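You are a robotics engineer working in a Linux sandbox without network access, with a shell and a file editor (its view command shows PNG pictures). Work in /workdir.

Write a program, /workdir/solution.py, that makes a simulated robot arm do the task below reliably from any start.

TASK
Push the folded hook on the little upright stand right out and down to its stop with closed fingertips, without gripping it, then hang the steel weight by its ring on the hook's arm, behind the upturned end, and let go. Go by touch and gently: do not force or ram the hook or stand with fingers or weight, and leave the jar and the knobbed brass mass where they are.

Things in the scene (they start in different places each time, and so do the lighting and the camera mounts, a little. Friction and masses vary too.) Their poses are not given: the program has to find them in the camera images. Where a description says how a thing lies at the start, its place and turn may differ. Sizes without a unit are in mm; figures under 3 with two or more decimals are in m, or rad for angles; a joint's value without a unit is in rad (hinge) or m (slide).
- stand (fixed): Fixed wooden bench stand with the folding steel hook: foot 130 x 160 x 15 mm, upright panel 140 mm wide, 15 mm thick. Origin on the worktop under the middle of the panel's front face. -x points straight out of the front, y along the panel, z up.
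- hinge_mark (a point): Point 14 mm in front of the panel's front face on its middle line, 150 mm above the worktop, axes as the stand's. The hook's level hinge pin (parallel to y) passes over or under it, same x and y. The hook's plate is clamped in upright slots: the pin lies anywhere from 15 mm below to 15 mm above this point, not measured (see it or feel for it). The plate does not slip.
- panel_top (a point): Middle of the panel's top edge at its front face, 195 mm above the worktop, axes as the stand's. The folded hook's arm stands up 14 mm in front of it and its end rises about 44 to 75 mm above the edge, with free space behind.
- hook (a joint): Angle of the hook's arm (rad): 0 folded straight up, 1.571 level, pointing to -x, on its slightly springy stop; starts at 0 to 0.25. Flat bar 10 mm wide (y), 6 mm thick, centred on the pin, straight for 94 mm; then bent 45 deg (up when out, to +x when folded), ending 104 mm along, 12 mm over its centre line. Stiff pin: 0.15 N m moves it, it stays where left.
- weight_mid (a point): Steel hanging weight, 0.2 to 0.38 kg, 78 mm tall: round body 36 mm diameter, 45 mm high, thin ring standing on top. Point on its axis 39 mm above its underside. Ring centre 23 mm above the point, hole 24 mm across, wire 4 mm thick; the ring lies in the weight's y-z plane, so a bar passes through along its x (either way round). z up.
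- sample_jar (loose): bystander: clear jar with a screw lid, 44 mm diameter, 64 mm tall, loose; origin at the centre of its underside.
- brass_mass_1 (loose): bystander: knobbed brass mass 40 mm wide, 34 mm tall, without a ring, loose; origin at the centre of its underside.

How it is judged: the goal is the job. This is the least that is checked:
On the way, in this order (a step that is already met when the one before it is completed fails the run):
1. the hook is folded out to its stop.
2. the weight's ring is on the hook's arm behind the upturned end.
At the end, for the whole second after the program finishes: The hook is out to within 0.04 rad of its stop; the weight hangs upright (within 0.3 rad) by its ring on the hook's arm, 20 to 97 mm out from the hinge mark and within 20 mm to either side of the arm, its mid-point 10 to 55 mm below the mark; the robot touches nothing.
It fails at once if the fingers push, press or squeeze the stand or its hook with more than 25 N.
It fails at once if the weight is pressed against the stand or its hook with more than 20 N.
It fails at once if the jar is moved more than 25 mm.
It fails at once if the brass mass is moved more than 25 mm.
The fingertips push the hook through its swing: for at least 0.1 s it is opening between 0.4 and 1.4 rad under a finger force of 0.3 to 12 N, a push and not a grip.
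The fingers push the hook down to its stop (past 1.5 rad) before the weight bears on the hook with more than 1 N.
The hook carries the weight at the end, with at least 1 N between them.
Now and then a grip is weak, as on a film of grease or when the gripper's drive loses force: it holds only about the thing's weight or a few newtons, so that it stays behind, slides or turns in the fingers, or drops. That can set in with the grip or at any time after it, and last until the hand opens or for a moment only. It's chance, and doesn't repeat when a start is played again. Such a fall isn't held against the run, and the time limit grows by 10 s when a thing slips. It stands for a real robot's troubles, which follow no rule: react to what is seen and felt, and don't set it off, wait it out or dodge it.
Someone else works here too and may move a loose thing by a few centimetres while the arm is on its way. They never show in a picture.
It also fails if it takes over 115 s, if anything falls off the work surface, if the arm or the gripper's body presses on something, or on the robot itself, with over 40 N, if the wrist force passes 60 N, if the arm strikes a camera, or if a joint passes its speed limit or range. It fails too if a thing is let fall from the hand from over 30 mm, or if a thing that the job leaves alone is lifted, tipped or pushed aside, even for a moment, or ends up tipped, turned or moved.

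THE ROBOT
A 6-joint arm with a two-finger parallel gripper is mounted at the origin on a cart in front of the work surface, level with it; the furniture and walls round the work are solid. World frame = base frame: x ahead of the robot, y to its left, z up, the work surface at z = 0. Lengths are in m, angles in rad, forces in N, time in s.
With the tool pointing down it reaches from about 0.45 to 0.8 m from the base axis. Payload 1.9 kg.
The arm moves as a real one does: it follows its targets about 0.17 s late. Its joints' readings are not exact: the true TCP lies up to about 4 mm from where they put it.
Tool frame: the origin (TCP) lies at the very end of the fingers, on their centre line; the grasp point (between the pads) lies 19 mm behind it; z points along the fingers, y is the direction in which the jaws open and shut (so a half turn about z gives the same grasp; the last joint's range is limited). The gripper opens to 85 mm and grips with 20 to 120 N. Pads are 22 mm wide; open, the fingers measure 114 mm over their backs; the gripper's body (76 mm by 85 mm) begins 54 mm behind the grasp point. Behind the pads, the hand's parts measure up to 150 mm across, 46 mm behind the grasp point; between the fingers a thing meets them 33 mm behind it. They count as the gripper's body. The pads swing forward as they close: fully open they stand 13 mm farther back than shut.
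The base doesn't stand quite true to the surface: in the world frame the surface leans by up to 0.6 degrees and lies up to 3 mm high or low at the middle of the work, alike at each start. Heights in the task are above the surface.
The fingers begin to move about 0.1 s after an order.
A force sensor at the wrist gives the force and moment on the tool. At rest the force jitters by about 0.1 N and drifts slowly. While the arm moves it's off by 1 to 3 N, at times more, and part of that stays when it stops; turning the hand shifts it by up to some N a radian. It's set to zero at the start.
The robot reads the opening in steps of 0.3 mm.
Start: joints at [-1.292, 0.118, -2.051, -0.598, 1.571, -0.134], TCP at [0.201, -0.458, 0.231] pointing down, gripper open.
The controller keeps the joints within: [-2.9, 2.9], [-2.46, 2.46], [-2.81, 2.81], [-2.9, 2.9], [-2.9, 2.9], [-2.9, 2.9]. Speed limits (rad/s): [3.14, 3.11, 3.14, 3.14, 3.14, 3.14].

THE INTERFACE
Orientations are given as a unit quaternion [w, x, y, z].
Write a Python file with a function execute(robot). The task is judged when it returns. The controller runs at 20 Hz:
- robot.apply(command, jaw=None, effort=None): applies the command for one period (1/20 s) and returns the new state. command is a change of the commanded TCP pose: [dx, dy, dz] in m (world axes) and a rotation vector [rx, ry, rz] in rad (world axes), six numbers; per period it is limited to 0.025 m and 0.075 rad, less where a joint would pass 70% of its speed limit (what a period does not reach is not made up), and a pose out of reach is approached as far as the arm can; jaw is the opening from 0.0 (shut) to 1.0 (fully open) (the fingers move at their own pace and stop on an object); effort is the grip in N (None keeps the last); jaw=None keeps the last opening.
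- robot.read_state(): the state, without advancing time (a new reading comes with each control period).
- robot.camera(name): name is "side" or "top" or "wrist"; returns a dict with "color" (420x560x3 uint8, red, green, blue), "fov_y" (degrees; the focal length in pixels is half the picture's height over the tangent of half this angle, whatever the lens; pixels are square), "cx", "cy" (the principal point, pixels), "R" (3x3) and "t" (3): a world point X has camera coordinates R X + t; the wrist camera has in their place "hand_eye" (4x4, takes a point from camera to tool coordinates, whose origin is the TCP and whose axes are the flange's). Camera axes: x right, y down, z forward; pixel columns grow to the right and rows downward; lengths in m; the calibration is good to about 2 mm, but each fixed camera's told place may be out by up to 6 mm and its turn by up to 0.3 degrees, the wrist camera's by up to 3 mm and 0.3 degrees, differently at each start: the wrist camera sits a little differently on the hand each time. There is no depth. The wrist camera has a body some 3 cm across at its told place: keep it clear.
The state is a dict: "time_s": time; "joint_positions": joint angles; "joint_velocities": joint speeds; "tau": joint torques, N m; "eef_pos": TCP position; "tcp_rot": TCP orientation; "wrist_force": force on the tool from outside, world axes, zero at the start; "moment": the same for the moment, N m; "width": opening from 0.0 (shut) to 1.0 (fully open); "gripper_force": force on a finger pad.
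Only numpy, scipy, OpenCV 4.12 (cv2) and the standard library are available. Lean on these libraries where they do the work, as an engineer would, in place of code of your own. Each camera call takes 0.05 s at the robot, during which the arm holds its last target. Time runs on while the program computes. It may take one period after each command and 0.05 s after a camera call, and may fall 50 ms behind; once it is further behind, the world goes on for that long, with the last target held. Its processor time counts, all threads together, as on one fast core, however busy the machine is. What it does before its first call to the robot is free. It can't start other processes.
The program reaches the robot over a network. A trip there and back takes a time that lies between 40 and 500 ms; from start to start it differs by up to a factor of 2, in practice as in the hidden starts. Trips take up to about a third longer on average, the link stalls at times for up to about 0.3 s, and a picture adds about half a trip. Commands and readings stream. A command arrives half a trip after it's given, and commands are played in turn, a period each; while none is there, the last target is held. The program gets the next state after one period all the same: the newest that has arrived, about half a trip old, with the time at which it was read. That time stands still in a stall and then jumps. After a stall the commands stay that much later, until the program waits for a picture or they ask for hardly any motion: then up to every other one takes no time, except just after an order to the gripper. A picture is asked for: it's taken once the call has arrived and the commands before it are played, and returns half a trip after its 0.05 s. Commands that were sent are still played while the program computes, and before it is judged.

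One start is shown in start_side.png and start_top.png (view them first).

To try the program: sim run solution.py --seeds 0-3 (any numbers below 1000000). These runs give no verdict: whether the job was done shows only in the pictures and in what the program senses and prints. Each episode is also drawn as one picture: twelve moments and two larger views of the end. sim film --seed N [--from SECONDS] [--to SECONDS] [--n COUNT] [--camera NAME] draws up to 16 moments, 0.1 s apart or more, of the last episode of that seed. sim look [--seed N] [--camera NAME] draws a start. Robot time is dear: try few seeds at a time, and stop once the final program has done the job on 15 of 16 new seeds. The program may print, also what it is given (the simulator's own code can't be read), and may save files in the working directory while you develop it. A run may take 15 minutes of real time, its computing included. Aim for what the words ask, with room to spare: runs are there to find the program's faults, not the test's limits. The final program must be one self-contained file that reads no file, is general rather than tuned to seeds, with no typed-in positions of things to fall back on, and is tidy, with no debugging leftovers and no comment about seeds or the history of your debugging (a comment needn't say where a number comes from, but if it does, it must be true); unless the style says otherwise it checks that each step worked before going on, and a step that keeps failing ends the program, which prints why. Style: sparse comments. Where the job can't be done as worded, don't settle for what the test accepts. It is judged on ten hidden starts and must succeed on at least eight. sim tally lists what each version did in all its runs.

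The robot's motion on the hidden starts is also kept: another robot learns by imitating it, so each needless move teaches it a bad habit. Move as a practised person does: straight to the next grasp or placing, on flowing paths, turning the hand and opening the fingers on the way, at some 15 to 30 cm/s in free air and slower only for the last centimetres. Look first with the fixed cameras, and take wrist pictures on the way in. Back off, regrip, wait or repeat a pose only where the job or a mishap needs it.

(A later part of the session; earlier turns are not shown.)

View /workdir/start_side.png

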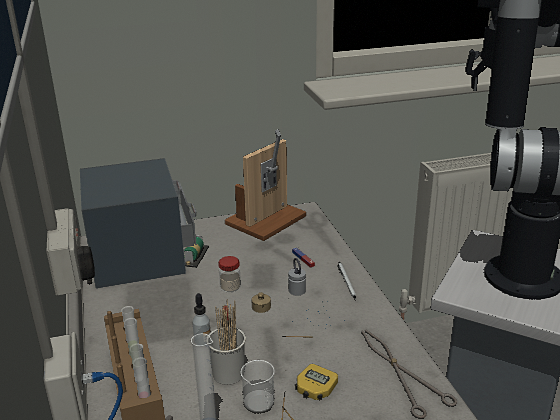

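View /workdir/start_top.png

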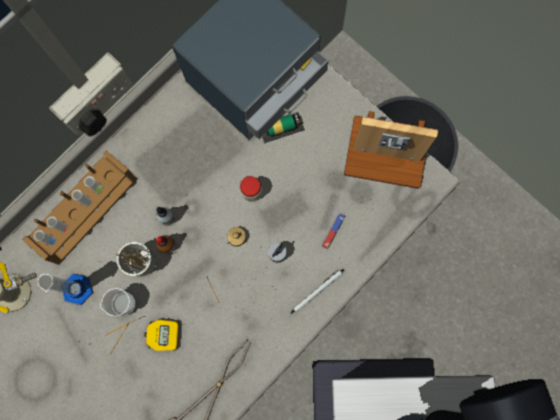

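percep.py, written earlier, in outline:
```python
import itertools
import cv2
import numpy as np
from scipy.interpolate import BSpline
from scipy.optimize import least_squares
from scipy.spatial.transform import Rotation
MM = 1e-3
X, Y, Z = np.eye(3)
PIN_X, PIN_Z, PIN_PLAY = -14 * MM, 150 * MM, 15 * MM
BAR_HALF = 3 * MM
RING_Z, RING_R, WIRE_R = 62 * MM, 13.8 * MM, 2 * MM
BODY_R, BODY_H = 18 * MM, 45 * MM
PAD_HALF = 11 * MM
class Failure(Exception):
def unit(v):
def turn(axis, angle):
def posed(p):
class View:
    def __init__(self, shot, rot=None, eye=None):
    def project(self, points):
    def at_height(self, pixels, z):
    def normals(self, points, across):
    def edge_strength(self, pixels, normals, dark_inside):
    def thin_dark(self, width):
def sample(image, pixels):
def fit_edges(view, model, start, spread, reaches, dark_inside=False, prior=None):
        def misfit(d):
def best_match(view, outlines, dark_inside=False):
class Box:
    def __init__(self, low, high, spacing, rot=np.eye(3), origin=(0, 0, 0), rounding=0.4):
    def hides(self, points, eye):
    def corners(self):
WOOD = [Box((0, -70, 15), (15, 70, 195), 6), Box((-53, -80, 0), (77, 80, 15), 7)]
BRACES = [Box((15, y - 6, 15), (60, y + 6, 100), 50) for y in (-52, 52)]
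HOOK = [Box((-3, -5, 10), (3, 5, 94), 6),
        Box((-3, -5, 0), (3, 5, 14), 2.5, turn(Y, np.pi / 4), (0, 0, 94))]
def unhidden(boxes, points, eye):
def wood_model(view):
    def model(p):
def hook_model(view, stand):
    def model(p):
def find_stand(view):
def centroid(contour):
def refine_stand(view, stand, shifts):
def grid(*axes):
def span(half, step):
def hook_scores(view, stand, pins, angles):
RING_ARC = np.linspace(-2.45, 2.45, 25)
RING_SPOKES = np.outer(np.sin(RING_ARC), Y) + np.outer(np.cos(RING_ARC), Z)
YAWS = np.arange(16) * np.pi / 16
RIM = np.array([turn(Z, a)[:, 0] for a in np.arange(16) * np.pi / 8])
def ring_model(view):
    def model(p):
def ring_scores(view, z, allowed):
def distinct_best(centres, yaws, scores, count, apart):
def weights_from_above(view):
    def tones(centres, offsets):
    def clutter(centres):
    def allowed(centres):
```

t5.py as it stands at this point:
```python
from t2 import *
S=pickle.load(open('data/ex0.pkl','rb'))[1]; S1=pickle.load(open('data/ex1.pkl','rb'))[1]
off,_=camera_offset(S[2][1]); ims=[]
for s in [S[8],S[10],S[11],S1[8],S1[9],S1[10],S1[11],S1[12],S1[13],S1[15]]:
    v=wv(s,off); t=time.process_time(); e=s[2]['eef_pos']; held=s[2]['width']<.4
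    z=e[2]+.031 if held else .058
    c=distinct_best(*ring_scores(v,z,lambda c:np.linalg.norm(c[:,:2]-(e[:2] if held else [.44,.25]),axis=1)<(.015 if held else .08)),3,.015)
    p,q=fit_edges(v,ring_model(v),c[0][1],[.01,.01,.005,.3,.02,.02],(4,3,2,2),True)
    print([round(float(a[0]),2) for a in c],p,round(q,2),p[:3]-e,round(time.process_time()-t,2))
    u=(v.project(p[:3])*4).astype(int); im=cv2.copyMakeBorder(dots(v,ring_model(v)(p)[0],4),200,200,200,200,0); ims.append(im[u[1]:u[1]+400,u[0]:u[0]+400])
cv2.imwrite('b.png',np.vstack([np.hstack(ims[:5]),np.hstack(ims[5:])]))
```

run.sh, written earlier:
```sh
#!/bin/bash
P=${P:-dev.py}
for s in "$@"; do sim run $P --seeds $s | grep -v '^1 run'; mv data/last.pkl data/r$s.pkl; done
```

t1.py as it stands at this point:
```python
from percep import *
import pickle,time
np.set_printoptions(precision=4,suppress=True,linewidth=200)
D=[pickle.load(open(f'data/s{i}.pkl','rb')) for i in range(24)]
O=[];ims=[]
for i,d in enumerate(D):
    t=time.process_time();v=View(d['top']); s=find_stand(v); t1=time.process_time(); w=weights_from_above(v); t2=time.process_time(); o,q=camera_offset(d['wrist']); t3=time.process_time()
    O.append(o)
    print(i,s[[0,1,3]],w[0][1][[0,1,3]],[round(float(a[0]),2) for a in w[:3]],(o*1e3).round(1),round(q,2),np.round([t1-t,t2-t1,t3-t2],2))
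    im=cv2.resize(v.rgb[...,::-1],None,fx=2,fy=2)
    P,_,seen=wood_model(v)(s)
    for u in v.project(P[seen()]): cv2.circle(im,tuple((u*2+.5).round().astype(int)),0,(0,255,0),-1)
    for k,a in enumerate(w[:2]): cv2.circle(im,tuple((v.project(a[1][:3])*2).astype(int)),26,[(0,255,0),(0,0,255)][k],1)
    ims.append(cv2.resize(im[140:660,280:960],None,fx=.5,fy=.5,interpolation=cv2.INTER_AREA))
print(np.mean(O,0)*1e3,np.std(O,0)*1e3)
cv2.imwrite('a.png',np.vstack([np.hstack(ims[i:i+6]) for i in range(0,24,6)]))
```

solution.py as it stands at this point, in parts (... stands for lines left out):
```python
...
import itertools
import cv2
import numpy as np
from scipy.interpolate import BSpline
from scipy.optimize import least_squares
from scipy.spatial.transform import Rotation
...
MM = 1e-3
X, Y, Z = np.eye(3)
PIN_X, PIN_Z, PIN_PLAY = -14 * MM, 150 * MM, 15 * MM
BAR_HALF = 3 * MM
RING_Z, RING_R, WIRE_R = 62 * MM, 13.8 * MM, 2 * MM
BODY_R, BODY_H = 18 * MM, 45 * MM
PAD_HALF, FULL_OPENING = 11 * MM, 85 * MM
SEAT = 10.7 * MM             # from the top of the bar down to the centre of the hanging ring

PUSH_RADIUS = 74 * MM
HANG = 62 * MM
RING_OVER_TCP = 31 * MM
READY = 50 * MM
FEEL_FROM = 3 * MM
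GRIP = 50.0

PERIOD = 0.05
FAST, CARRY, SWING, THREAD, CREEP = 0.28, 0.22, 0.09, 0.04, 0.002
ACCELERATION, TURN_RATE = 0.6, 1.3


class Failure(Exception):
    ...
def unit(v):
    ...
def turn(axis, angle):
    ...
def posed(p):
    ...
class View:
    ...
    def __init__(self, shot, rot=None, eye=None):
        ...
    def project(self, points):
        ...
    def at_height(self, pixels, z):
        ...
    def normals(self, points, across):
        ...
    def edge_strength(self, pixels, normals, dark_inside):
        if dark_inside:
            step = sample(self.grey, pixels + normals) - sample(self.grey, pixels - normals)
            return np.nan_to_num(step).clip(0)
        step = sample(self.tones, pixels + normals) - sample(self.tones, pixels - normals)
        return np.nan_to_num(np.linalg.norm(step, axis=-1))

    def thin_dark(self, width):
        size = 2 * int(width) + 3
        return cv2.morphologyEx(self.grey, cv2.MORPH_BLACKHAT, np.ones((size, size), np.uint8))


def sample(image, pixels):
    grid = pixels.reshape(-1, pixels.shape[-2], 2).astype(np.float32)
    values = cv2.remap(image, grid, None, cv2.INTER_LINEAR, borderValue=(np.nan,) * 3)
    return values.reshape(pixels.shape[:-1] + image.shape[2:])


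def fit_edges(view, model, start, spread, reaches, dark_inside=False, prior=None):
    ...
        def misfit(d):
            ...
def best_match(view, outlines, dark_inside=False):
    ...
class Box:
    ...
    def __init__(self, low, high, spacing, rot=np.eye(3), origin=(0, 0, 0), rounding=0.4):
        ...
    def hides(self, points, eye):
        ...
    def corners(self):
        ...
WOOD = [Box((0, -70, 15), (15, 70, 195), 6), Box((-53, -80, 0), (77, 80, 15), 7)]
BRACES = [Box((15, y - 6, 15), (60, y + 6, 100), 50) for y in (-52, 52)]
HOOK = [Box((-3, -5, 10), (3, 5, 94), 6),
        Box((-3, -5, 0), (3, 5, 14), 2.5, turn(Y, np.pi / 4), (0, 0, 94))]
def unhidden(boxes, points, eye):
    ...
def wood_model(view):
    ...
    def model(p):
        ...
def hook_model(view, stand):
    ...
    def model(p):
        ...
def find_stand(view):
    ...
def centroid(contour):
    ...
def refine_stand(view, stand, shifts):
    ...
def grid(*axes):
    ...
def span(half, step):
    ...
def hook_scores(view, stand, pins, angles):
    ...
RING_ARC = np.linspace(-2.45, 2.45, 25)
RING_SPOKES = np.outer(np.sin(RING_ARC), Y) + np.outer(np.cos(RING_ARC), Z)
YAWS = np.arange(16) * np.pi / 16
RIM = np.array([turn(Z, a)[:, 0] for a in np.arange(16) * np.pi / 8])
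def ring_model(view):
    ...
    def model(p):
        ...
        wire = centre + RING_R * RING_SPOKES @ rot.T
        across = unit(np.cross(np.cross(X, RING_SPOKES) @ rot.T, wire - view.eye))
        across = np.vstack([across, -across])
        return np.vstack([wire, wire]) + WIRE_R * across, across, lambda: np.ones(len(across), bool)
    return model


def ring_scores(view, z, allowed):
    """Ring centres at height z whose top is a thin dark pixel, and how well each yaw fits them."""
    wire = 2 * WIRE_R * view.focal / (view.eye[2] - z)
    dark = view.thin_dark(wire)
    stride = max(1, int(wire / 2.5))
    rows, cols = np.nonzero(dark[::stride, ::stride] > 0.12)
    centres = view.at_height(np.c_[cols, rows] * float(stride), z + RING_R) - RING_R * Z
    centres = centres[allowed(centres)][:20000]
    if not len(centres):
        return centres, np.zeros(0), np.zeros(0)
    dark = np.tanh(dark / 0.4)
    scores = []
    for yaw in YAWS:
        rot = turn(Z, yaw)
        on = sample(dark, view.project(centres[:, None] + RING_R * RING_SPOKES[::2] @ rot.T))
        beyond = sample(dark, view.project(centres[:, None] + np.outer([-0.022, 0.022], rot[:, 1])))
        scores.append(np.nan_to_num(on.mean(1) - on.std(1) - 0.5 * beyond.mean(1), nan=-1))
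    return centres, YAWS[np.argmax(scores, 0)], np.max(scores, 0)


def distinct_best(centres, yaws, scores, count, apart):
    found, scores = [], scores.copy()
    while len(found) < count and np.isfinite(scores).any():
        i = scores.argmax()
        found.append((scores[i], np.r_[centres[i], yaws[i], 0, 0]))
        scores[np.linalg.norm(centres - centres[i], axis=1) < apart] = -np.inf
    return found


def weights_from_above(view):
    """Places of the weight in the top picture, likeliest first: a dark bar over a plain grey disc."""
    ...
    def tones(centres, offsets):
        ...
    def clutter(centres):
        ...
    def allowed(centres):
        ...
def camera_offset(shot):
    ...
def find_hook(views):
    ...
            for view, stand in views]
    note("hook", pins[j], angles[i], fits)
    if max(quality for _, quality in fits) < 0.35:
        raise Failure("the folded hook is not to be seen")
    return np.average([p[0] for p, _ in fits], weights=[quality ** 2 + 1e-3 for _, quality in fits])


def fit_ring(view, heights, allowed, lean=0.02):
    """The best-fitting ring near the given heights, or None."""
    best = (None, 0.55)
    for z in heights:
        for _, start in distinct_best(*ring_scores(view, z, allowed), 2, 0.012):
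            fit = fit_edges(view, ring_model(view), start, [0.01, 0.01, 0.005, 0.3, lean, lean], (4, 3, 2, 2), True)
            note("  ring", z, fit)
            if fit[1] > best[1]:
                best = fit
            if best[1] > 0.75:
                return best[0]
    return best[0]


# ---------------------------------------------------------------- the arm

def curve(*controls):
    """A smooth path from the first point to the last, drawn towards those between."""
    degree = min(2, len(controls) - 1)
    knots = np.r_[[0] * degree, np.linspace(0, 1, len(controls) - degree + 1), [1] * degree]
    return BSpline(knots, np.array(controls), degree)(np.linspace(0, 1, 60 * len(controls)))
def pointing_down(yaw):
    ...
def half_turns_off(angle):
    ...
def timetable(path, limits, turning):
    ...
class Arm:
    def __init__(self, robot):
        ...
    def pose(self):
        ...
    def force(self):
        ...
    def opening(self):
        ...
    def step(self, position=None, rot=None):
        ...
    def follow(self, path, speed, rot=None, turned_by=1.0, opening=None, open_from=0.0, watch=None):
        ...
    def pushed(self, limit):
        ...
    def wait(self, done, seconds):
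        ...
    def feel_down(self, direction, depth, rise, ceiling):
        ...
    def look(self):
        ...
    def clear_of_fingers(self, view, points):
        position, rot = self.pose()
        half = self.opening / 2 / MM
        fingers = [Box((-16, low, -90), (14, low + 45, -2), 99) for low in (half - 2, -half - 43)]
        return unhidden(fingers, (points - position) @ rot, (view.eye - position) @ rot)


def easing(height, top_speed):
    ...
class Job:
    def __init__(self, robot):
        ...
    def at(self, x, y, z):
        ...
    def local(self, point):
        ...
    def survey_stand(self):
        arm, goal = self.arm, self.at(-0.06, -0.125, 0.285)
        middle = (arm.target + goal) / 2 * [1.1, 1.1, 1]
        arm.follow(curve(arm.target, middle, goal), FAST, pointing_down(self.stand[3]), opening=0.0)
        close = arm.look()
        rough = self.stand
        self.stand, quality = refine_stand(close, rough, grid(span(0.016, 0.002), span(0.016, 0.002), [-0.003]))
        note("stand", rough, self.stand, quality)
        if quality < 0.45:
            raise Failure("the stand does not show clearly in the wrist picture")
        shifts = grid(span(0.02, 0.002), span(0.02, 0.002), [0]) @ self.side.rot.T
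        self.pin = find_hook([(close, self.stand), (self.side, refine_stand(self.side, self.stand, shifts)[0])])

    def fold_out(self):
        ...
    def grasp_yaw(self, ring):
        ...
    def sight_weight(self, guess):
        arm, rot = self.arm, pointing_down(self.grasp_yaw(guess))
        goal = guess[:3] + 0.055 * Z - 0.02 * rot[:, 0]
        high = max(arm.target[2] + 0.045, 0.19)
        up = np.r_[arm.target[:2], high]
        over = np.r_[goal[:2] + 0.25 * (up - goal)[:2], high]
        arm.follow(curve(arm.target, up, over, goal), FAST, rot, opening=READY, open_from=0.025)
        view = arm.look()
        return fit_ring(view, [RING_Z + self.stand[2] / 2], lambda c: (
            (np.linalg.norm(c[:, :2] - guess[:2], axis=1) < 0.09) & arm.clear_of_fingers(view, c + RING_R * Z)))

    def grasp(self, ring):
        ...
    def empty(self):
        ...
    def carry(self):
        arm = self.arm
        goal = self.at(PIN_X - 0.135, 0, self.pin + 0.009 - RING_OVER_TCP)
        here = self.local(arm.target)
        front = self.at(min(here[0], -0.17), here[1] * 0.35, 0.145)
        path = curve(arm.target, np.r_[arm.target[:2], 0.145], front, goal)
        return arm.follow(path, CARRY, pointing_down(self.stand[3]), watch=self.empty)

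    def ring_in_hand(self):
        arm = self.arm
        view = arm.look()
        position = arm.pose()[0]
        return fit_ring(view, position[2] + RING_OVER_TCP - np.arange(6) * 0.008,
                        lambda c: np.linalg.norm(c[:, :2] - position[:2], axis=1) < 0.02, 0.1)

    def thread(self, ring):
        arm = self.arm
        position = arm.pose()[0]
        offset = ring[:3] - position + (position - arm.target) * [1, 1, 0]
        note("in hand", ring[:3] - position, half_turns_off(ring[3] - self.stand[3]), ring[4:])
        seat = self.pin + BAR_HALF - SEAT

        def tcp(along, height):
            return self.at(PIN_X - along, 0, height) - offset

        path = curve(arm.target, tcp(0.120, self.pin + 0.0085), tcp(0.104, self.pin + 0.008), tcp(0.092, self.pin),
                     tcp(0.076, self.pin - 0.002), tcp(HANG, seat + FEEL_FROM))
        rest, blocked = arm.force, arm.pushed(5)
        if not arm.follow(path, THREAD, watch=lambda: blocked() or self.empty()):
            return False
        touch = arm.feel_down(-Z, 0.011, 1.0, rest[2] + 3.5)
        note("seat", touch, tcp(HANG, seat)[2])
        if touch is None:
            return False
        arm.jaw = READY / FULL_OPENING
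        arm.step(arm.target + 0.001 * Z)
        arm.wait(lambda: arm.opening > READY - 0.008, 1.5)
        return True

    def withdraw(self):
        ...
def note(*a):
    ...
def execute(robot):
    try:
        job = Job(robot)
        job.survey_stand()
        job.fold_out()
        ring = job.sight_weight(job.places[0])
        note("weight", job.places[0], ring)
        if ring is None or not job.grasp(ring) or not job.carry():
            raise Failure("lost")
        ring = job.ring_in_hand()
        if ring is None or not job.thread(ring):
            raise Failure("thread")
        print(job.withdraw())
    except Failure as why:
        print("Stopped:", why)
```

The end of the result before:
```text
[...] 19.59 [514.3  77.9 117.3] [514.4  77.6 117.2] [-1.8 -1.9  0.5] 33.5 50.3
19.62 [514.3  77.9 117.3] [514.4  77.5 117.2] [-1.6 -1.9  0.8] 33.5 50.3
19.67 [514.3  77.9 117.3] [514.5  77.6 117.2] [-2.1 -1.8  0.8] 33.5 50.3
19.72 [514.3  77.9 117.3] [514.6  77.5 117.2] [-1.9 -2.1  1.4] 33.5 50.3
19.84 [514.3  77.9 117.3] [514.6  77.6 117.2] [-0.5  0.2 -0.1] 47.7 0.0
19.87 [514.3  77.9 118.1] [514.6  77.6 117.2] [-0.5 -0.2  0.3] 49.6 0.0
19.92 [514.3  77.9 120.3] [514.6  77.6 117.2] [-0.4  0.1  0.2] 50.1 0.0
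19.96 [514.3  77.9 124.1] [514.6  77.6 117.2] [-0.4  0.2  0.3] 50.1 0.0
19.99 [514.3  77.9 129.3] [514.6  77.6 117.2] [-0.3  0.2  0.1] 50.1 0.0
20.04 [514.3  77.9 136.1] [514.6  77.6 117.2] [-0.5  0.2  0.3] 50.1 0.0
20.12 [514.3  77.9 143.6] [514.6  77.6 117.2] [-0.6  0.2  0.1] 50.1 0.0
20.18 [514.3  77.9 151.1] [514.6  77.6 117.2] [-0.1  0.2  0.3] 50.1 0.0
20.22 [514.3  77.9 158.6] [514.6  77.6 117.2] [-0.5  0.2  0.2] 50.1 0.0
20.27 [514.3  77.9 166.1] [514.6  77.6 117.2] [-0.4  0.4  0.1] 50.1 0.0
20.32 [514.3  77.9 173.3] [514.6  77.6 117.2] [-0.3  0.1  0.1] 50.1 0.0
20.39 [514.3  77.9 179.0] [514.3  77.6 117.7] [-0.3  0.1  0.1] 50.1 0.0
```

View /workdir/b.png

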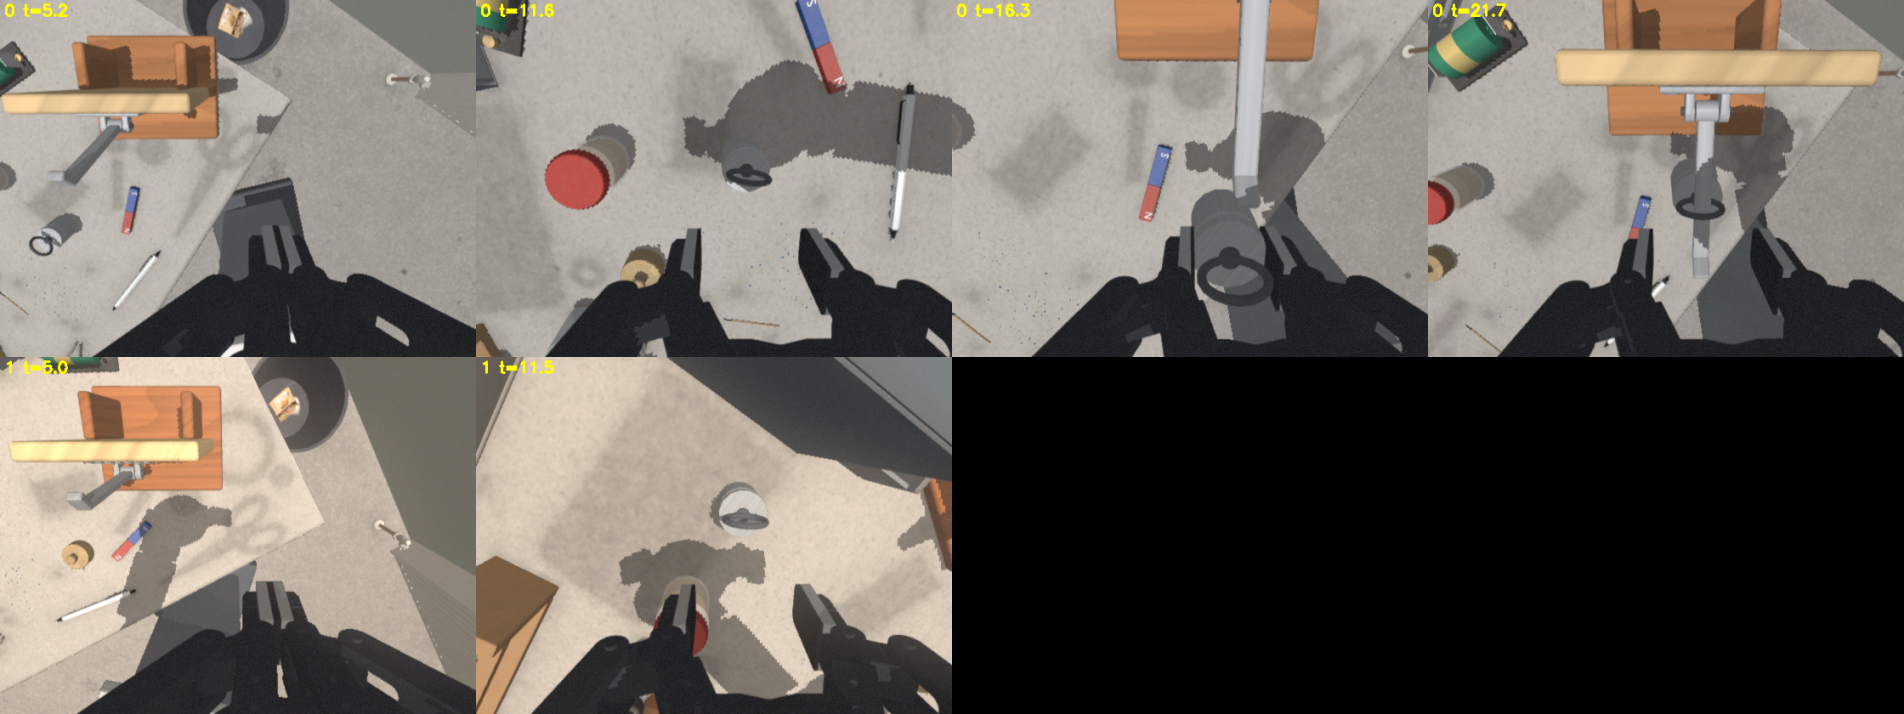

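```bash
cd /workdir; cat > u.py <<'E'
from solution import *
import solution,pickle,time
np.set_printoptions(precision=4,suppress=True,linewidth=200,legacy='1.25')
def load(k):
    log,S=pickle.load(open(f'data/r{k}.pkl','rb')); off=camera_offset(S[2][1])[0]
    return log,S,[wv(s,off) if s[0]=='wrist' else View(s[1]) for s in S]
def wv(s,off):
    q=s[2]['tcp_rot']; R=Rotation.from_quat([*q[1:],q[0]]).as_matrix(); H=s[1]['hand_eye']
    return View(s[1],R@H[:3,:3],s[2]['eef_pos']+R@(H[:3,3]+off))
def dots(v,P,k=3,im=None,col=(0,255,0)):
    if im is None: im=cv2.resize(cv2.convertScaleAbs(v.rgb[...,::-1],alpha=1.2),None,fx=k,fy=k,interpolation=cv2.INTER_CUBIC)
    for u in v.project(P):
        if np.abs(u).max()<2000: cv2.circle(im,tuple(((u+.5)*k-.5).round().astype(int)),1,col,-1)
    return im
def crop(im,u,h=250):
    u=u.astype(int); return cv2.copyMakeBorder(im,h,h,h,h,0)[u[1]:u[1]+2*h,u[0]:u[0]+2*h]
E
cat > t6.py <<'E'
from u import *
ims=[]
for k in (0,1):
    log,S,V=load(k); v=V[4]; e=S[4][2]['eef_pos']
    c=distinct_best(*ring_scores(v,.06,lambda c:np.linalg.norm(c[:,:2]-e[:2],axis=1)<.06),3,.012); print(c)
    p,q=fit_edges(v,ring_model(v),c[0][1],[.01,.01,.005,.3,.02,.02],(4,3,2,2),True);print(p,q)
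    u=v.project(np.array([[.4428,.2552,.06],[.616,.38,.06]])[k])*6
    ims+=[crop(dots(v,ring_model(v)(c[0][1])[0],6),u),crop(dots(v,ring_model(v)(p)[0],6),u)]
cv2.imwrite('a.png',np.hstack(ims))
E
python3 t6.py
```

View /workdir/a.png

```text
[(0.81300443, array([0.4437, 0.2554, 0.06  , 1.9635, 0.    , 0.    ])), (0.7922725, array([0.4406, 0.3252, 0.06  , 0.3927, 0.    , 0.    ])), (0.3810136, array([0.4542, 0.3261, 0.06  , 0.    , 0.    , 0.    ]))]
[ 0.4429  0.2551  0.0581  2.055  -0.0001 -0.0009] 0.9245716333389282
[(0.86660844, array([0.5537, 0.4227, 0.06  , 1.1781, 0.    , 0.    ])), (0.342045, array([0.5462, 0.4133, 0.06  , 0.    , 0.    , 0.    ])), (0.3204087, array([0.6162, 0.3811, 0.06  , 2.9452, 0.    , 0.    ]))]
[ 0.5524  0.4225  0.0592  1.2187  0.0002 -0.0049] 0.6152485013008118
```

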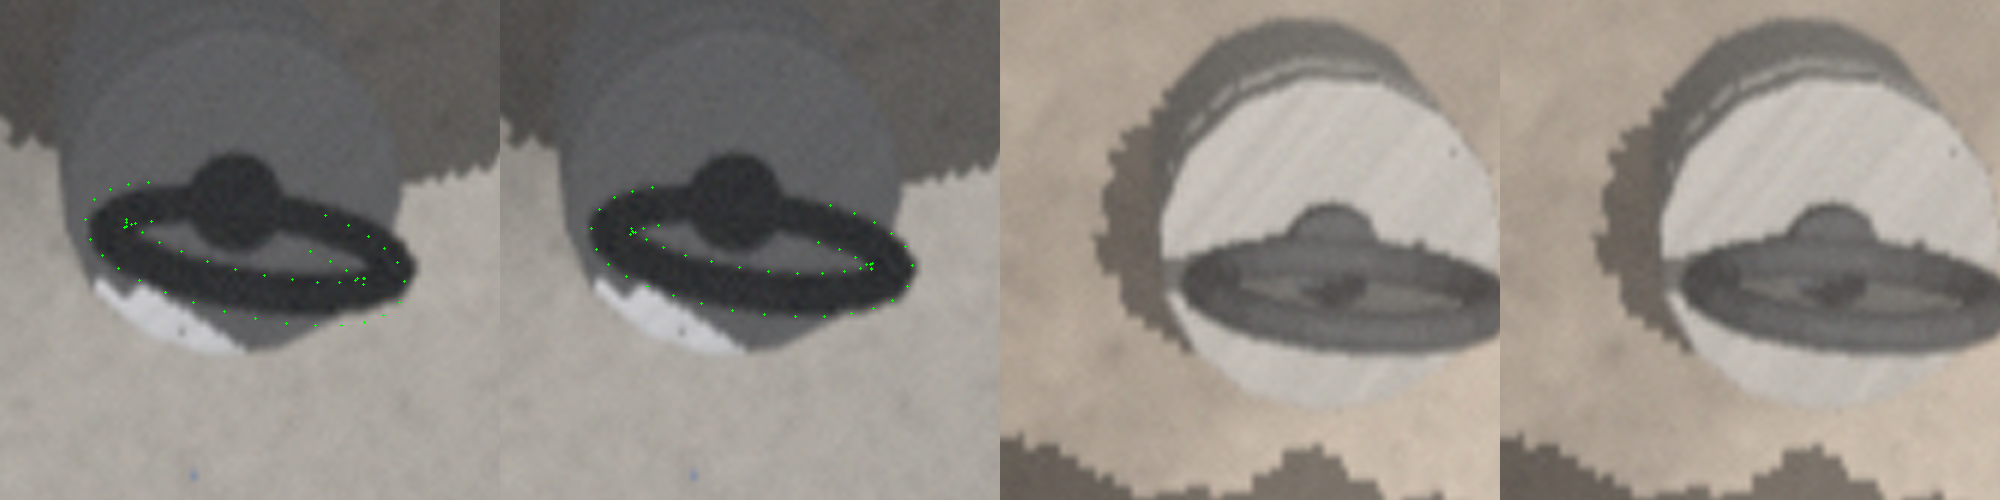

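```bash
cd /workdir; python3 - <<'E'
s=open('solution.py').read()
a=s.index('def ring_scores'); b=s.index('def distinct_best')
s=s[:a]+'''def ring_scores(view, z, allowed):
    """Ring centres at height z whose top is on a dark streak, with each one's best yaw and its score."""
    wire = 2 * WIRE_R * view.focal / (view.eye[2] - z)
    size, stride = 2 * int(1.7 * wire) + 3, max(1, round(wire / 3.5))
    streaks = cv2.morphologyEx(view.grey, cv2.MORPH_BLACKHAT, np.ones((size, size), np.uint8))
    rows, cols = np.nonzero(streaks[::stride, ::stride] > 0.12)
    centres = view.at_height(np.c_[cols, rows] * float(stride), z + RING_R) - RING_R * Z
    centres = centres[allowed(centres)][:20000]
    if not len(centres):
        return centres, np.zeros(0), np.zeros(0)
    middles, scores = view.project(centres)[:, None], []
    basis = ((view.project(centres[:, None] + RING_R * np.eye(3)) - middles) @ [1, 1j]).astype(np.complex64)
    middles = (middles @ [1, 1j]).astype(np.complex64)
    for yaw in YAWS:
        spokes = (RING_SPOKES[::2] @ turn(Z, yaw).T).astype(np.float32)
        on = basis @ spokes.T
        normal = 1j * (basis @ np.cross(turn(Z, yaw)[:, 0], spokes).T.astype(np.float32))
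        normal *= np.float32(0.7 * wire + 1) * np.sign((normal * on.conj()).real) / (np.abs(normal) + 1e-6)
        inner, line, outer = (sample(view.grey, (middles + on + k * normal)[..., None].view(np.float32))
                              for k in (-1, 0, 1))
        contrast = 0.7 * np.tanh((outer - line) / 0.3) + 0.3 * np.tanh((inner - line) / 0.3)
        scores.append(np.nan_to_num(contrast.mean(1) - 0.3 * contrast.std(1) - 0.5 * line.std(1), nan=-1))
    return centres, YAWS[np.argmax(scores, 0)], np.max(scores, 0)


'''+s[b:]
a=s.index('    def thin_dark'); b=s.index('def sample')
s=s[:a]+'\n'+s[b:]
open('solution.py','w').write(s)
E
sed -i 's/from percep import/from solution import/' t1.py t2.py; OMP_NUM_THREADS=1 python3 t1.py | cut -c28-120; OMP_NUM_THREADS=1 python3 t5.py; python3 t6.py
```

```text
 [0.4495 0.2545 2.1598] [1.48, 0.65, 0.62] [ 1.2  0.2 -0.2] 0.98 [0.02 0.1  0.02]
.6067 0.3802 2.7489] [0.92, 0.75, 0.6] [ 0.6  3.2 -0.7] 0.86 [0.02 0.1  0.01]
 [0.4972 0.2937 2.5525] [1.08, 0.72, 0.68] [ 1.9  0.8 -1.5] 1.0 [0.02 0.11 0.01]
.5019 0.2597 1.3744] [1.42, 0.59, 0.57] [-0.7  1.  -0.2] 1.0 [0.02 0.09 0.01]
 [0.3985 0.2406 2.9452] [1.17, 0.5, 0.47] [-1.   1.1 -3.6] 0.98 [0.02 0.08 0.01]
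 [0.5315 0.4498 1.5708] [1.17, 0.55, 0.38] [-2.4  0.5 -2.9] 0.88 [0.02 0.08 0.01]
 [0.4801 0.3011 0.589 ] [1.04, 0.59, 0.48] [-0.4  0.2  1. ] 1.0 [0.02 0.09 0.01]
 [0.4712 0.2027 2.1598] [1.3, 0.54, 0.51] [-0.4  1.9 -0.2] 0.96 [0.02 0.09 0.01]
.4543 0.2944 1.5708] [1.45, 0.67, 0.5] [ 0.4  2.3 -0.4] 0.96 [0.02 0.08 0.01]
.4677 0.2725 0.589 ] [0.94, 0.45, 0.44] [-0.2 -0.1 -1. ] 0.84 [0.02 0.09 0.01]
] [0.4043 0.339  1.9635] [1.44, 0.63, 0.58] [ 1.3  3.1 -2.6] 1.0 [0.02 0.08 0.01]
] [0.4108 0.3282 0.9817] [1.01, 0.74, 0.71] [ 2.1  0.4 -2.2] 0.94 [0.02 0.12 0.01]
] [0.3783 0.2321 2.7489] [1.34, 0.62, 0.48] [-1.4  1.4  0.3] 0.98 [0.02 0.08 0.01]
] [0.4031 0.3113 1.5708] [1.49, 0.61, 0.56] [-0.2 -0.3 -0.2] 0.92 [0.02 0.09 0.01]
0.4609 0.3724 1.3744] [1.24, 0.66, 0.59] [ 1.   0.5 -0.7] 1.0 [0.02 0.09 0.01]
] [0.3719 0.4375 0.9817] [1.1, 0.53, 0.52] [-0.6  3.8 -0.3] 0.8 [0.01 0.09 0.01]
] [0.4483 0.2233 1.9635] [1.24, 0.49, 0.48] [1.3 1.8 0.3] 0.92 [0.01 0.08 0.01]
] [0.3968 0.2341 1.1781] [1.28, 0.41, 0.39] [-1.9  1.8  0. ] 0.78 [0.01 0.09 0.01]
] [0.4166 0.3971 2.7489] [1.47, 0.57, 0.57] [1.5 0.7 0.9] 1.0 [0.02 0.09 0.01]
] [0.5443 0.3724 1.5708] [1.26, 0.45, 0.4] [ 0.6  2.9 -1.2] 0.94 [0.01 0.08 0.01]
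0.3413 0.2512 1.1781] [1.01, 0.77, 0.61] [-0.5  1.  -0.5] 0.89 [0.02 0.08 0.01]
] [0.4545 0.2785 0.    ] [0.97, 0.51, 0.51] [-1.4  1.1 -0.4] 0.96 [0.02 0.1  0.01]
0.3768 0.3023 0.3927] [1.27, 0.5, 0.4] [ 0.4  0.8 -1.9] 0.98 [0.02 0.08 0.01]
] [0.4583 0.3576 2.3562] [1.43, 0.71, 0.68] [0.2 0.9 1.5] 0.98 [0.01 0.12 0.01]
1.1704 1.0659 1.2129]
[0.63, 0.3, 0.28] [ 0.4413  0.2537  0.0565  2.044  -0.0001 -0.0077] 0.68 [-0.0089 -0.0459 -0.1642] 0.02
[0.8, 0.74, 0.74] [ 0.4532  0.1828  0.0603  2.9031 -0.0011 -0.0075] 0.69 [ 0.003  -0.117  -0.0804] 0.02
[0.91, 0.45, 0.34] [ 0.4424  0.258   0.0592  2.0602 -0.0005  0.0072] 1.0 [ 0.0223  0.1781 -0.0913] 0.01
[0.66, 0.52, 0.52] [ 0.4135  0.2509  0.058   1.3659  0.0002 -0.012 ] 0.38 [-0.0817  0.0719 -0.1526] 0.03
[0.91, 0.76, 0.54] [0.4428 0.2553 0.0583 2.0483 0.     0.0038] 1.0 [-0.0004  0.     -0.0524] 0.02
[0.97, 0.55, 0.51] [ 0.4433  0.2541  0.061   2.0509  0.0018 -0.0029] 1.0 [ 0.0004 -0.0011  0.0304] 0.02
[0.42, 0.16, -0.19] [ 0.4439  0.2541  0.0614  2.0477  0.0021 -0.0058] 0.88 [ 0.0007 -0.0012  0.0306] 0.01
[0.44, -0.01] [ 0.4436  0.254   0.1507  2.0508  0.0021 -0.0028] 0.88 [ 0.0007 -0.0012  0.0306] 0.01
[0.43, -0.12] [ 0.4349  0.0904  0.156   2.7924  0.0018 -0.0081] 0.88 [ 0.0013 -0.0004  0.0305] 0.01
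[0.43, -0.12] [ 0.4594  0.0849  0.1563  2.7934  0.0021 -0.0066] 0.88 [ 0.0014 -0.0004  0.0307] 0.01
[(0.95962477, array([0.4396, 0.3246, 0.06  , 0.589 , 0.    , 0.    ])), (0.8098828, array([0.4428, 0.2548, 0.06  , 2.1598, 0.    , 0.    ])), (0.2759654, array([0.4563, 0.2527, 0.06  , 1.7671, 0.    , 0.    ]))]
[ 0.4387  0.3258  0.0597  0.5651  0.0005 -0.0131] 0.7304129004478455
[(0.8570177, array([0.5494, 0.4225, 0.06  , 1.3744, 0.    , 0.    ])), (0.59961414, array([0.6097, 0.3712, 0.06  , 2.9452, 0.    , 0.    ])), (0.3355164, array([0.5665, 0.4174, 0.06  , 1.1781, 0.    , 0.    ]))]
[ 0.5489  0.4219  0.0595  1.345   0.0007 -0.0305] 0.7745818495750427
```

```bash
cd /workdir; python3 - <<'E'
s=open('solution.py').read()
a=s.index('def fit_ring'); b=s.index('# ---------------------------------------------------------------- the arm')
s=s[:a]+'''def realign_hook(view, stand, pin):
    """The stand's pose, shifted so that the folded-out hook lies where the picture shows it."""
    rot = posed(stand)[1]

    def moved(p):
        return stand + np.r_[rot @ [p[0], p[1], 0], 0, 0, 0]

    def model(p):
        return hook_model(view, moved(p))([pin, np.pi / 2])

    points, across, seen = model([0, 0])
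    shifts, keep = grid(span(0.006, 0.001), span(0.008, 0.0005), [0]), seen() & (view.project(points)[:, 1] > 4)
    start = shifts[best_match(view, (points[keep] + (shifts @ rot.T)[:, None], across[keep])).argmax(), :2]
    p, quality = fit_edges(view, model, start, [0.002, 0.004], (3, 2), prior=np.zeros(2))
    note("realign", p, quality)
    return moved(p) if quality > 0.2 else stand


def fit_ring(view, heights, allowed, lean=0.02):
    """The best-fitting ring near the given heights, or None."""
    best = (None, 0.5)
    for z in heights:
        for _, start in distinct_best(*ring_scores(view, z, allowed), 3, 0.008):
            fit = fit_edges(view, ring_model(view), start, [0.01, 0.01, 0.005, 0.3, lean, lean], (4, 3, 2, 2), True)
            note("  ring", round(z, 3), round(_, 2), fit)
            best = max(best, fit, key=lambda item: item[1])
            if best[1] > 0.8:
                return best[0]
    return best[0]


'''+s[b:]
s=s.replace("FEEL_FROM = 3 * MM","FEEL_FROM = 3 * MM\nTOUCH_OVER_SIGHT = 5 * MM")
s=s.replace("refine_stand(self.side, self.stand, shifts)[0])])","refine_stand(self.side, self.stand, shifts)[0])])\n        self.pin += TOUCH_OVER_SIGHT")
s=s.replace("goal = guess[:3] + 0.055 * Z - 0.02 * rot[:, 0]","goal = guess[:3] + 0.055 * Z")
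s=s.replace("Box((-16, low, -90), (14, low + 45, -2), 99) for low in (half - 2, -half - 43)","Box((-18, low, -90), (15, low + 50, 2), 99) for low in (half - 4, -half - 46)")
s=s.replace("PIN_X - 0.135, 0","PIN_X - 0.155, 0").replace("min(here[0], -0.17)","min(here[0], -0.185)")
s=s.replace('''        position = arm.pose()[0]
        return fit_ring(view, position''','''        position = arm.pose()[0]
        self.stand = realign_hook(view, self.stand, self.pin)
        return fit_ring(view, position''')
s=s.replace("arm.follow(path, THREAD,","arm.follow(path, THREAD + 3 * (PIN_X - 0.115 - self.local(path)[:, 0]).clip(0),")
a=s.index("        ring = job.sight_weight(job.places[0])"); b=s.index("    except Failure")
s=s[:a]+'''        guess = job.places[0]
        for _ in range(3):
            ring = job.sight_weight(guess)
            note("weight", guess, ring)
            if ring is None:
                robot.camera("side")
                raise Failure("lost")
            guess = ring
            if not job.grasp(ring):
                note("GRASP FAILED")
                continue
            if not job.carry():
                note("DROPPED", job.arm.pose()[0])
                guess = np.r_[job.arm.pose()[0][:2], ring[2:]]
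                if job.local(guess[:3])[1] < 0.1:
                    job.arm.wait(lambda: False, 1)
                    job.arm.look()
                    robot.camera("side")
                    raise Failure("near stand")
                continue
            ring = job.ring_in_hand()
            if ring is None or not job.thread(ring):
                job.arm.look()
                robot.camera("side")
                raise Failure("thread")
            print(job.withdraw())
            break
'''+s[b:]
open('solution.py','w').write(s)
E
./run.sh 1 2 3 4 5 6 | grep -v drawn
```

```text
seed 1: stopped at 14.77 s: the arm or the gripper's body pressed on something with over 40 N (gripper body on drawer_chest_c24) (14.77 s, 0.3 s of it while the program computed)
  peaks (forces smoothed over 0.04 s; joint_speed as a share of its limit): {'wrist_N': 39.75, 'joint_speed': 0.38}
  printed:
    1.2 camera [ 0.0006  0.0032 -0.0007] 0.8600000143051147
    5.0 stand [ 0.5791  0.1383 -0.0021  0.2684 -0.0016 -0.0004] [ 0.5815  0.1319 -0.0047  0.27    0.0043  0.0007] 0.9102758169174194
    5.1 hook 0.14 0.12000000000000001 [(array([0.1407, 0.1195]), 0.5960831046104431), (array([0.1408, 0.1135]), 0.8613623380661011)]
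    10.8 touch 0.14473461106657506 0.1441824492603045 0.1457885694275426
    13.6   ring 0.06 0.87 (array([ 0.6304,  0.301 ,  0.0578,  2.403 , -0.001 , -0.0055]), 0.8399999737739563)
    13.6 weight [0.6067 0.3802 0.062  2.7489 0.     0.    ] [ 0.6304  0.301   0.0578  2.403  -0.001  -0.0055]
seed 2: ran (29.1 s, 0.28 s of it while the program computed)
  peaks (forces smoothed over 0.04 s; joint_speed as a share of its limit): {'wrist_N': 10.32, 'joint_speed': 0.34}; upsets: ['weight was moved 19 mm at 13.5 s']
  printed:
    1.6 camera [ 0.0019  0.0008 -0.0015] 1.0
    5.4 stand [ 0.5816  0.0605 -0.0014 -0.2005  0.002  -0.0045] [ 0.5743  0.0607 -0.0048 -0.2025  0.0048  0.003 ] 0.8739660978317261
    5.5 hook 0.15050000000000002 0.19 [(array([0.1511, 0.1879]), 0.8166888952255249), (array([0.1495, 0.155 ]), 0.8534791469573975)]
    11.9 touch 0.15314382925710632 0.15374579478111217 0.15526727344906918
    14.7   ring 0.06 0.94 (array([ 0.5042,  0.282 ,  0.0579,  2.4822,  0.0001, -0.001 ]), 0.9800000190734863)
    14.7 weight [0.4972 0.2937 0.062  2.5525 0.     0.    ] [ 0.5042  0.282   0.0579  2.4822  0.0001 -0.001 ]
    16.8 grasp 0.03455240046838407 22.894481825642288
    19.9 realign [ 0.     -0.0024] 0.803085207939148
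    19.9   ring 0.16 0.4 (array([0.411 , 0.0774, 0.163 , 1.5249, 0.007 , 0.0401]), 0.33982300758361816)
    19.9   ring 0.16 0.35 (array([0.415 , 0.1116, 0.16  , 1.3749, 0.0002, 0.0059]), 0.40077677369117737)
    19.9   ring 0.16 0.33 (array([ 0.4102,  0.0935,  0.1597,  2.9507,  0.0484, -0.0073]), 0.8767399787902832)
    19.9 in hand [ 0.0012 -0.0002  0.0308] 0.011577891593542944 [ 0.0484 -0.0073]
    24.4 seat 0.11199653713978011 0.11160533447409252
    27.2   ring 0.142 0.95 (array([0.499 , 0.073 , 0.1398, 2.9514, 0.0111, 0.0064]), 1.0)
    27.2 hung [-0.0626  0.0001 -0.0103]
    True
seed 3: ran (29.17 s, 0.23 s of it while the program computed)
  peaks (forces smoothed over 0.04 s; joint_speed as a share of its limit): {'wrist_N': 9.92, 'joint_speed': 0.29}; upsets: ['weight was moved 25 mm at 7.4 s']
  printed:
    1.5 camera [-0.0007  0.001  -0.0002] 1.0
    5.0 stand [ 0.5692  0.0484 -0.0021  0.0706 -0.0004  0.0009] [ 0.5664  0.0562 -0.0038  0.0696  0.0056  0.0019] 0.881147563457489
    5.1 hook 0.1335 0.12000000000000001 [(array([0.1335, 0.117 ]), 0.5824685096740723), (array([0.1347, 0.1041]), 0.7912713885307312)]
    11.6 touch 0.13785533004244957 0.13860940418075568 0.13929637011921725
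    14.7   ring 0.06 0.62 (array([ 0.4887,  0.283 ,  0.058 ,  1.2655,  0.    , -0.0185]), 0.8991386294364929)
    14.7 weight [0.5019 0.2597 0.062  1.3744 0.     0.    ] [ 0.4887  0.283   0.058   1.2655  0.     -0.0185]
    17.0 grasp 0.03455240046838407 23.06516559328884
    20.3 realign [ 0.0013 -0.0033] 0.7202653288841248
    20.3   ring 0.145 0.45 (array([ 0.4034,  0.0284,  0.1418,  1.7708, -0.0079, -0.0272]), 0.3325832784175873)
    20.3   ring 0.145 0.34 (array([ 0.3984,  0.0434,  0.1469,  0.0755, -0.008 , -0.0107]), 0.8799999952316284)
    20.3 in hand [ 0.0003 -0.0002  0.0334] 0.005898363724404998 [-0.008  -0.0107]
    24.7 seat 0.09407243121189598 0.09374802063153183
    27.3   ring 0.127 0.9 (array([ 0.4927,  0.0475,  0.1261,  0.0775, -0.0025, -0.0027]), 1.0)
    27.3 hung [-0.0617  0.0005 -0.0087]
    True
seed 4: ran (30.09 s, 0.25 s of it while the program computed)
  peaks (forces smoothed over 0.04 s; joint_speed as a share of its limit): {'wrist_N': 10.18, 'joint_speed': 0.28}
  printed:
    1.9 camera [-0.001   0.0011 -0.0036] 0.9800000190734863
    5.8 stand [ 0.5957  0.0814 -0.0033 -0.2089  0.0023 -0.0006] [ 0.6001  0.0831 -0.0037 -0.2042  0.0104  0.0072] 0.949999988079071
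    5.8 hook 0.15200000000000002 0.09999999999999999 [(array([0.1523, 0.0954]), 0.7289323806762695), (array([0.1503, 0.0698]), 0.8250781893730164)]
    13.4 touch 0.15344051532311617 0.15610246542891776 0.1561943846524411
    15.9   ring 0.06 0.88 (array([0.4019, 0.2382, 0.0582, 3.016 , 0.0001, 0.001 ]), 1.0)
    15.9 weight [0.3985 0.2406 0.062  2.9452 0.     0.    ] [0.4019 0.2382 0.0582 3.016  0.0001 0.001 ]
    18.1 grasp 0.03349736533957846 48.844973193481565
    20.9 realign [ 0.004  -0.0021] 0.592684268951416
    20.9   ring 0.161 0.39 (array([ 0.4369,  0.1152,  0.1629, -0.2023, -0.0406,  0.0017]), 0.8199061751365662)
    20.9 in hand [ 0.0016 -0.0004  0.0334] 0.0019422165405682534 [-0.0406  0.0017]
    25.5 seat 0.1093467364053966 0.10921187330413931
    28.2   ring 0.143 0.9 (array([ 0.5301,  0.0944,  0.1415,  2.9385, -0.0063,  0.0014]), 1.0)
    28.2 hung [-0.0619  0.0005 -0.0088]
    True
seed 5: ran (30.73 s, 0.47 s of it while the program computed)
  peaks (forces smoothed over 0.04 s; joint_speed as a share of its limit): {'wrist_N': 9.63, 'joint_speed': 0.51}
  printed:
    1.5 camera [-0.0024  0.0005 -0.0029] 0.8799999952316284
    5.2 stand [ 0.5975  0.1117 -0.0023 -0.1015  0.0002 -0.0023] [ 0.5975  0.113  -0.0021 -0.1004 -0.0008  0.0051] 0.9631049036979675
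    5.3 hook 0.134 0.11 [(array([0.1324, 0.1136]), 0.5767487287521362), (array([0.1349, 0.0931]), 0.7840436100959778)]
    13.1 touch 0.13707985003762327 0.14040045337505128 0.13902191937478361
    16.3   ring 0.061 0.92 (array([ 0.5299,  0.4505,  0.0596,  1.6212, -0.0001,  0.0054]), 1.0)
    16.3 weight [0.5315 0.4498 0.062  1.5708 0.     0.    ] [ 0.5299  0.4505  0.0596  1.6212 -0.0001  0.0054]
    18.1 grasp 0.033233606557377046 49.99159502796829
    21.4 realign [ 0.0011 -0.0037] 0.8288303017616272
    21.4   ring 0.144 0.47 (array([0.4312, 0.1135, 0.1392, 1.5881, 0.0009, 0.0045]), 0.33532774448394775)
    21.4   ring 0.144 0.3 (array([0.4425, 0.1148, 0.1431, 1.9406, 0.0209, 0.0744]), 0.41049331426620483)
    21.4   ring 0.144 0.28 (array([ 0.44  ,  0.1463,  0.1427,  1.385 , -0.0036, -0.0434]), 0.3882353901863098)
    21.5   ring 0.136 0.57 (array([ 0.4305,  0.1297,  0.1443, -0.0945, -0.0364, -0.0111]), 0.7882642149925232)
    21.5   ring 0.136 0.49 (array([ 0.4272,  0.112 ,  0.1313,  1.5823, -0.0028,  0.0088]), 0.4176790714263916)
    21.5   ring 0.136 0.39 (array([ 0.4271,  0.1475,  0.135 ,  1.3786, -0.0016, -0.0166]), 0.2888526916503906)
    21.5   ring 0.128 0.56 (array([ 0.4236,  0.13  ,  0.1332, -0.0271,  0.0165, -0.0519]), 0.6016590595245361)
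    21.6   ring 0.128 0.48 (array([ 0.4232,  0.1104,  0.1241,  1.5946, -0.004 , -0.0244]), 0.36484962701797485)
    21.6   ring 0.128 0.48 (array([ 0.4277,  0.1474,  0.1239,  1.3853,  0.0013, -0.0201]), 0.43588170409202576)
    21.6   ring 0.12 0.48 (array([ 0.4262,  0.1488,  0.1201,  1.4773, -0.0077,  0.0074]), 0.5439990162849426)
    21.6   ring 0.12 0.41 (array([0.4387, 0.1451, 0.1183, 1.463 , 0.0018, 0.0047]), 0.37454259395599365)
    21.6   ring 0.12 0.36 (array([ 0.4402,  0.1146,  0.122 ,  2.0611,  0.0059, -0.0502]), 0.44413456320762634)
    21.6   ring 0.112 0.5 (array([0.4332, 0.1463, 0.1086, 1.3417, 0.006 , 0.0423]), 0.44369763135910034)
    21.6   ring 0.112 0.36 (array([ 0.4352,  0.1126,  0.114 ,  2.0758, -0.0029, -0.0401]), 0.42133769392967224)
    21.6   ring 0.112 0.33 (array([ 0.4185,  0.1444,  0.1129,  1.8503,  0.0094, -0.0228]), 0.3529466688632965)
    21.7   ring 0.104 0.56 (array([0.4277, 0.147 , 0.0997, 1.356 , 0.0042, 0.0284]), 0.4399999976158142)
    21.7   ring 0.104 0.55 (array([ 0.4437,  0.13  ,  0.1013,  2.9646,  0.0011, -0.0002]), 0.21453993022441864)
    21.7   ring 0.104 0.38 (array([ 0.4275,  0.1093,  0.1012,  2.0898, -0.0087, -0.0265]), 0.5392764806747437)
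    21.7 in hand [ 0.0006 -0.0001  0.0313] 0.005935928862810025 [-0.0364 -0.0111]
    26.4 seat 0.0944577958230143 0.09501379612234423
    28.9   ring 0.126 0.91 (array([0.5234, 0.1176, 0.1241, 3.0435, 0.0074, 0.0128]), 1.0)
    28.9 hung [-0.0618  0.0008 -0.0099]
    True
seed 6: ran (27.89 s, 0.51 s of it while the program computed)
  peaks (forces smoothed over 0.04 s; joint_speed as a share of its limit): {'wrist_N': 9.75, 'joint_speed': 0.21}
  printed:
    1.5 camera [-0.0004  0.0002  0.001 ] 1.0
    5.0 stand [ 0.5888  0.0623 -0.0016 -0.0438 -0.0009 -0.0021] [ 0.5844  0.0662 -0.0025 -0.0438  0.0013  0.0033] 0.8795109391212463
    5.1 hook 0.15950000000000003 0.17 [(array([0.1585, 0.1728]), 0.7802301645278931), (array([0.1613, 0.1572]), 0.675430417060852)]
    11.5 touch 0.1646230795237275 0.16550874658332956 0.16467518454325972
    14.2   ring 0.061 0.92 (array([ 0.4769,  0.3011,  0.06  ,  0.5618, -0.0002, -0.0011]), 1.0)
    14.2 weight [0.4801 0.3011 0.062  0.589  0.     0.    ] [ 0.4769  0.3011  0.06    0.5618 -0.0002 -0.0011]
    16.2 grasp 0.033233606557377046 48.9996115345275
    19.2 realign [ 0.0007 -0.0036] 0.7865347266197205
    19.2   ring 0.171 0.36 (array([ 0.4297,  0.0595,  0.1701,  1.9595,  0.0022, -0.0301]), 0.3168991804122925)
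    19.2   ring 0.171 0.33 (array([0.419 , 0.0558, 0.1697, 1.8429, 0.0399, 0.0333]), 0.45549994707107544)
    19.2   ring 0.171 0.26 (array([ 0.4128,  0.0546,  0.1722,  1.7525, -0.0057, -0.0024]), 0.36007389426231384)
    19.2   ring 0.163 0.53 (array([ 0.428 ,  0.0582,  0.1595,  1.9104, -0.0045,  0.0169]), 0.4353002905845642)
    19.2   ring 0.163 0.49 (array([ 0.4167,  0.073 ,  0.1716, -0.0458, -0.0133, -0.0022]), 0.781955897808075)
    19.2   ring 0.163 0.41 (array([ 0.4202,  0.0563,  0.1615,  1.7736, -0.0107,  0.0289]), 0.45187297463417053)
    19.2   ring 0.155 0.5 (array([0.4092, 0.0521, 0.1472, 1.7515, 0.0048, 0.0117]), 0.5153121948242188)
    19.3   ring 0.155 0.44 (array([0.4284, 0.0576, 0.1545, 1.9776, 0.006 , 0.0234]), 0.6825853586196899)
    19.3   ring 0.155 0.43 (array([ 0.4108,  0.073 ,  0.1626,  0.0138,  0.0158, -0.0398]), 0.5783857703208923)
    19.3   ring 0.147 0.51 (array([ 0.4263,  0.0565,  0.1444,  1.9769, -0.0026,  0.007 ]), 0.6462581157684326)
    19.3   ring 0.147 0.44 (array([0.4224, 0.0901, 0.1446, 1.4326, 0.0074, 0.0483]), 0.38087180256843567)
    19.3   ring 0.147 0.39 (array([0.4211, 0.0542, 0.1468, 2.012 , 0.0069, 0.0109]), 0.4592970907688141)
    19.3   ring 0.139 0.52 (array([ 0.4246,  0.0558,  0.1358,  1.9747, -0.0159,  0.0048]), 0.5934192538261414)
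    19.3   ring 0.139 0.48 (array([0.4192, 0.0903, 0.1378, 1.4213, 0.0019, 0.0311]), 0.40006202459335327)
    19.3   ring 0.139 0.34 (array([0.4327, 0.0659, 0.1386, 2.5213, 0.0007, 0.0508]), 0.2383156418800354)
    19.3   ring 0.131 0.54 (array([ 0.4199,  0.0535,  0.1297,  1.9703, -0.011 ,  0.0041]), 0.6513174176216125)
    19.4   ring 0.131 0.48 (array([0.4098, 0.0905, 0.1279, 1.5394, 0.0026, 0.1046]), 0.36275336146354675)
    19.4   ring 0.131 0.43 (array([ 0.4298,  0.0794,  0.1332,  0.6794, -0.001 ,  0.0833]), 0.2800000011920929)
    19.4 in hand [ 0.0006 -0.0002  0.0312] -0.0020480820828354673 [-0.0133 -0.0022]
    23.7 seat 0.12321744495285736 0.12268613507183262
    26.1   ring 0.154 0.93 (array([ 0.5097,  0.0664,  0.1535, -0.0403, -0.0014,  0.0009]), 1.0)
    26.1 hung [-0.0618  0.0007 -0.0081]
    True
mv: cannot stat 'data/last.pkl': No such file or directory
```

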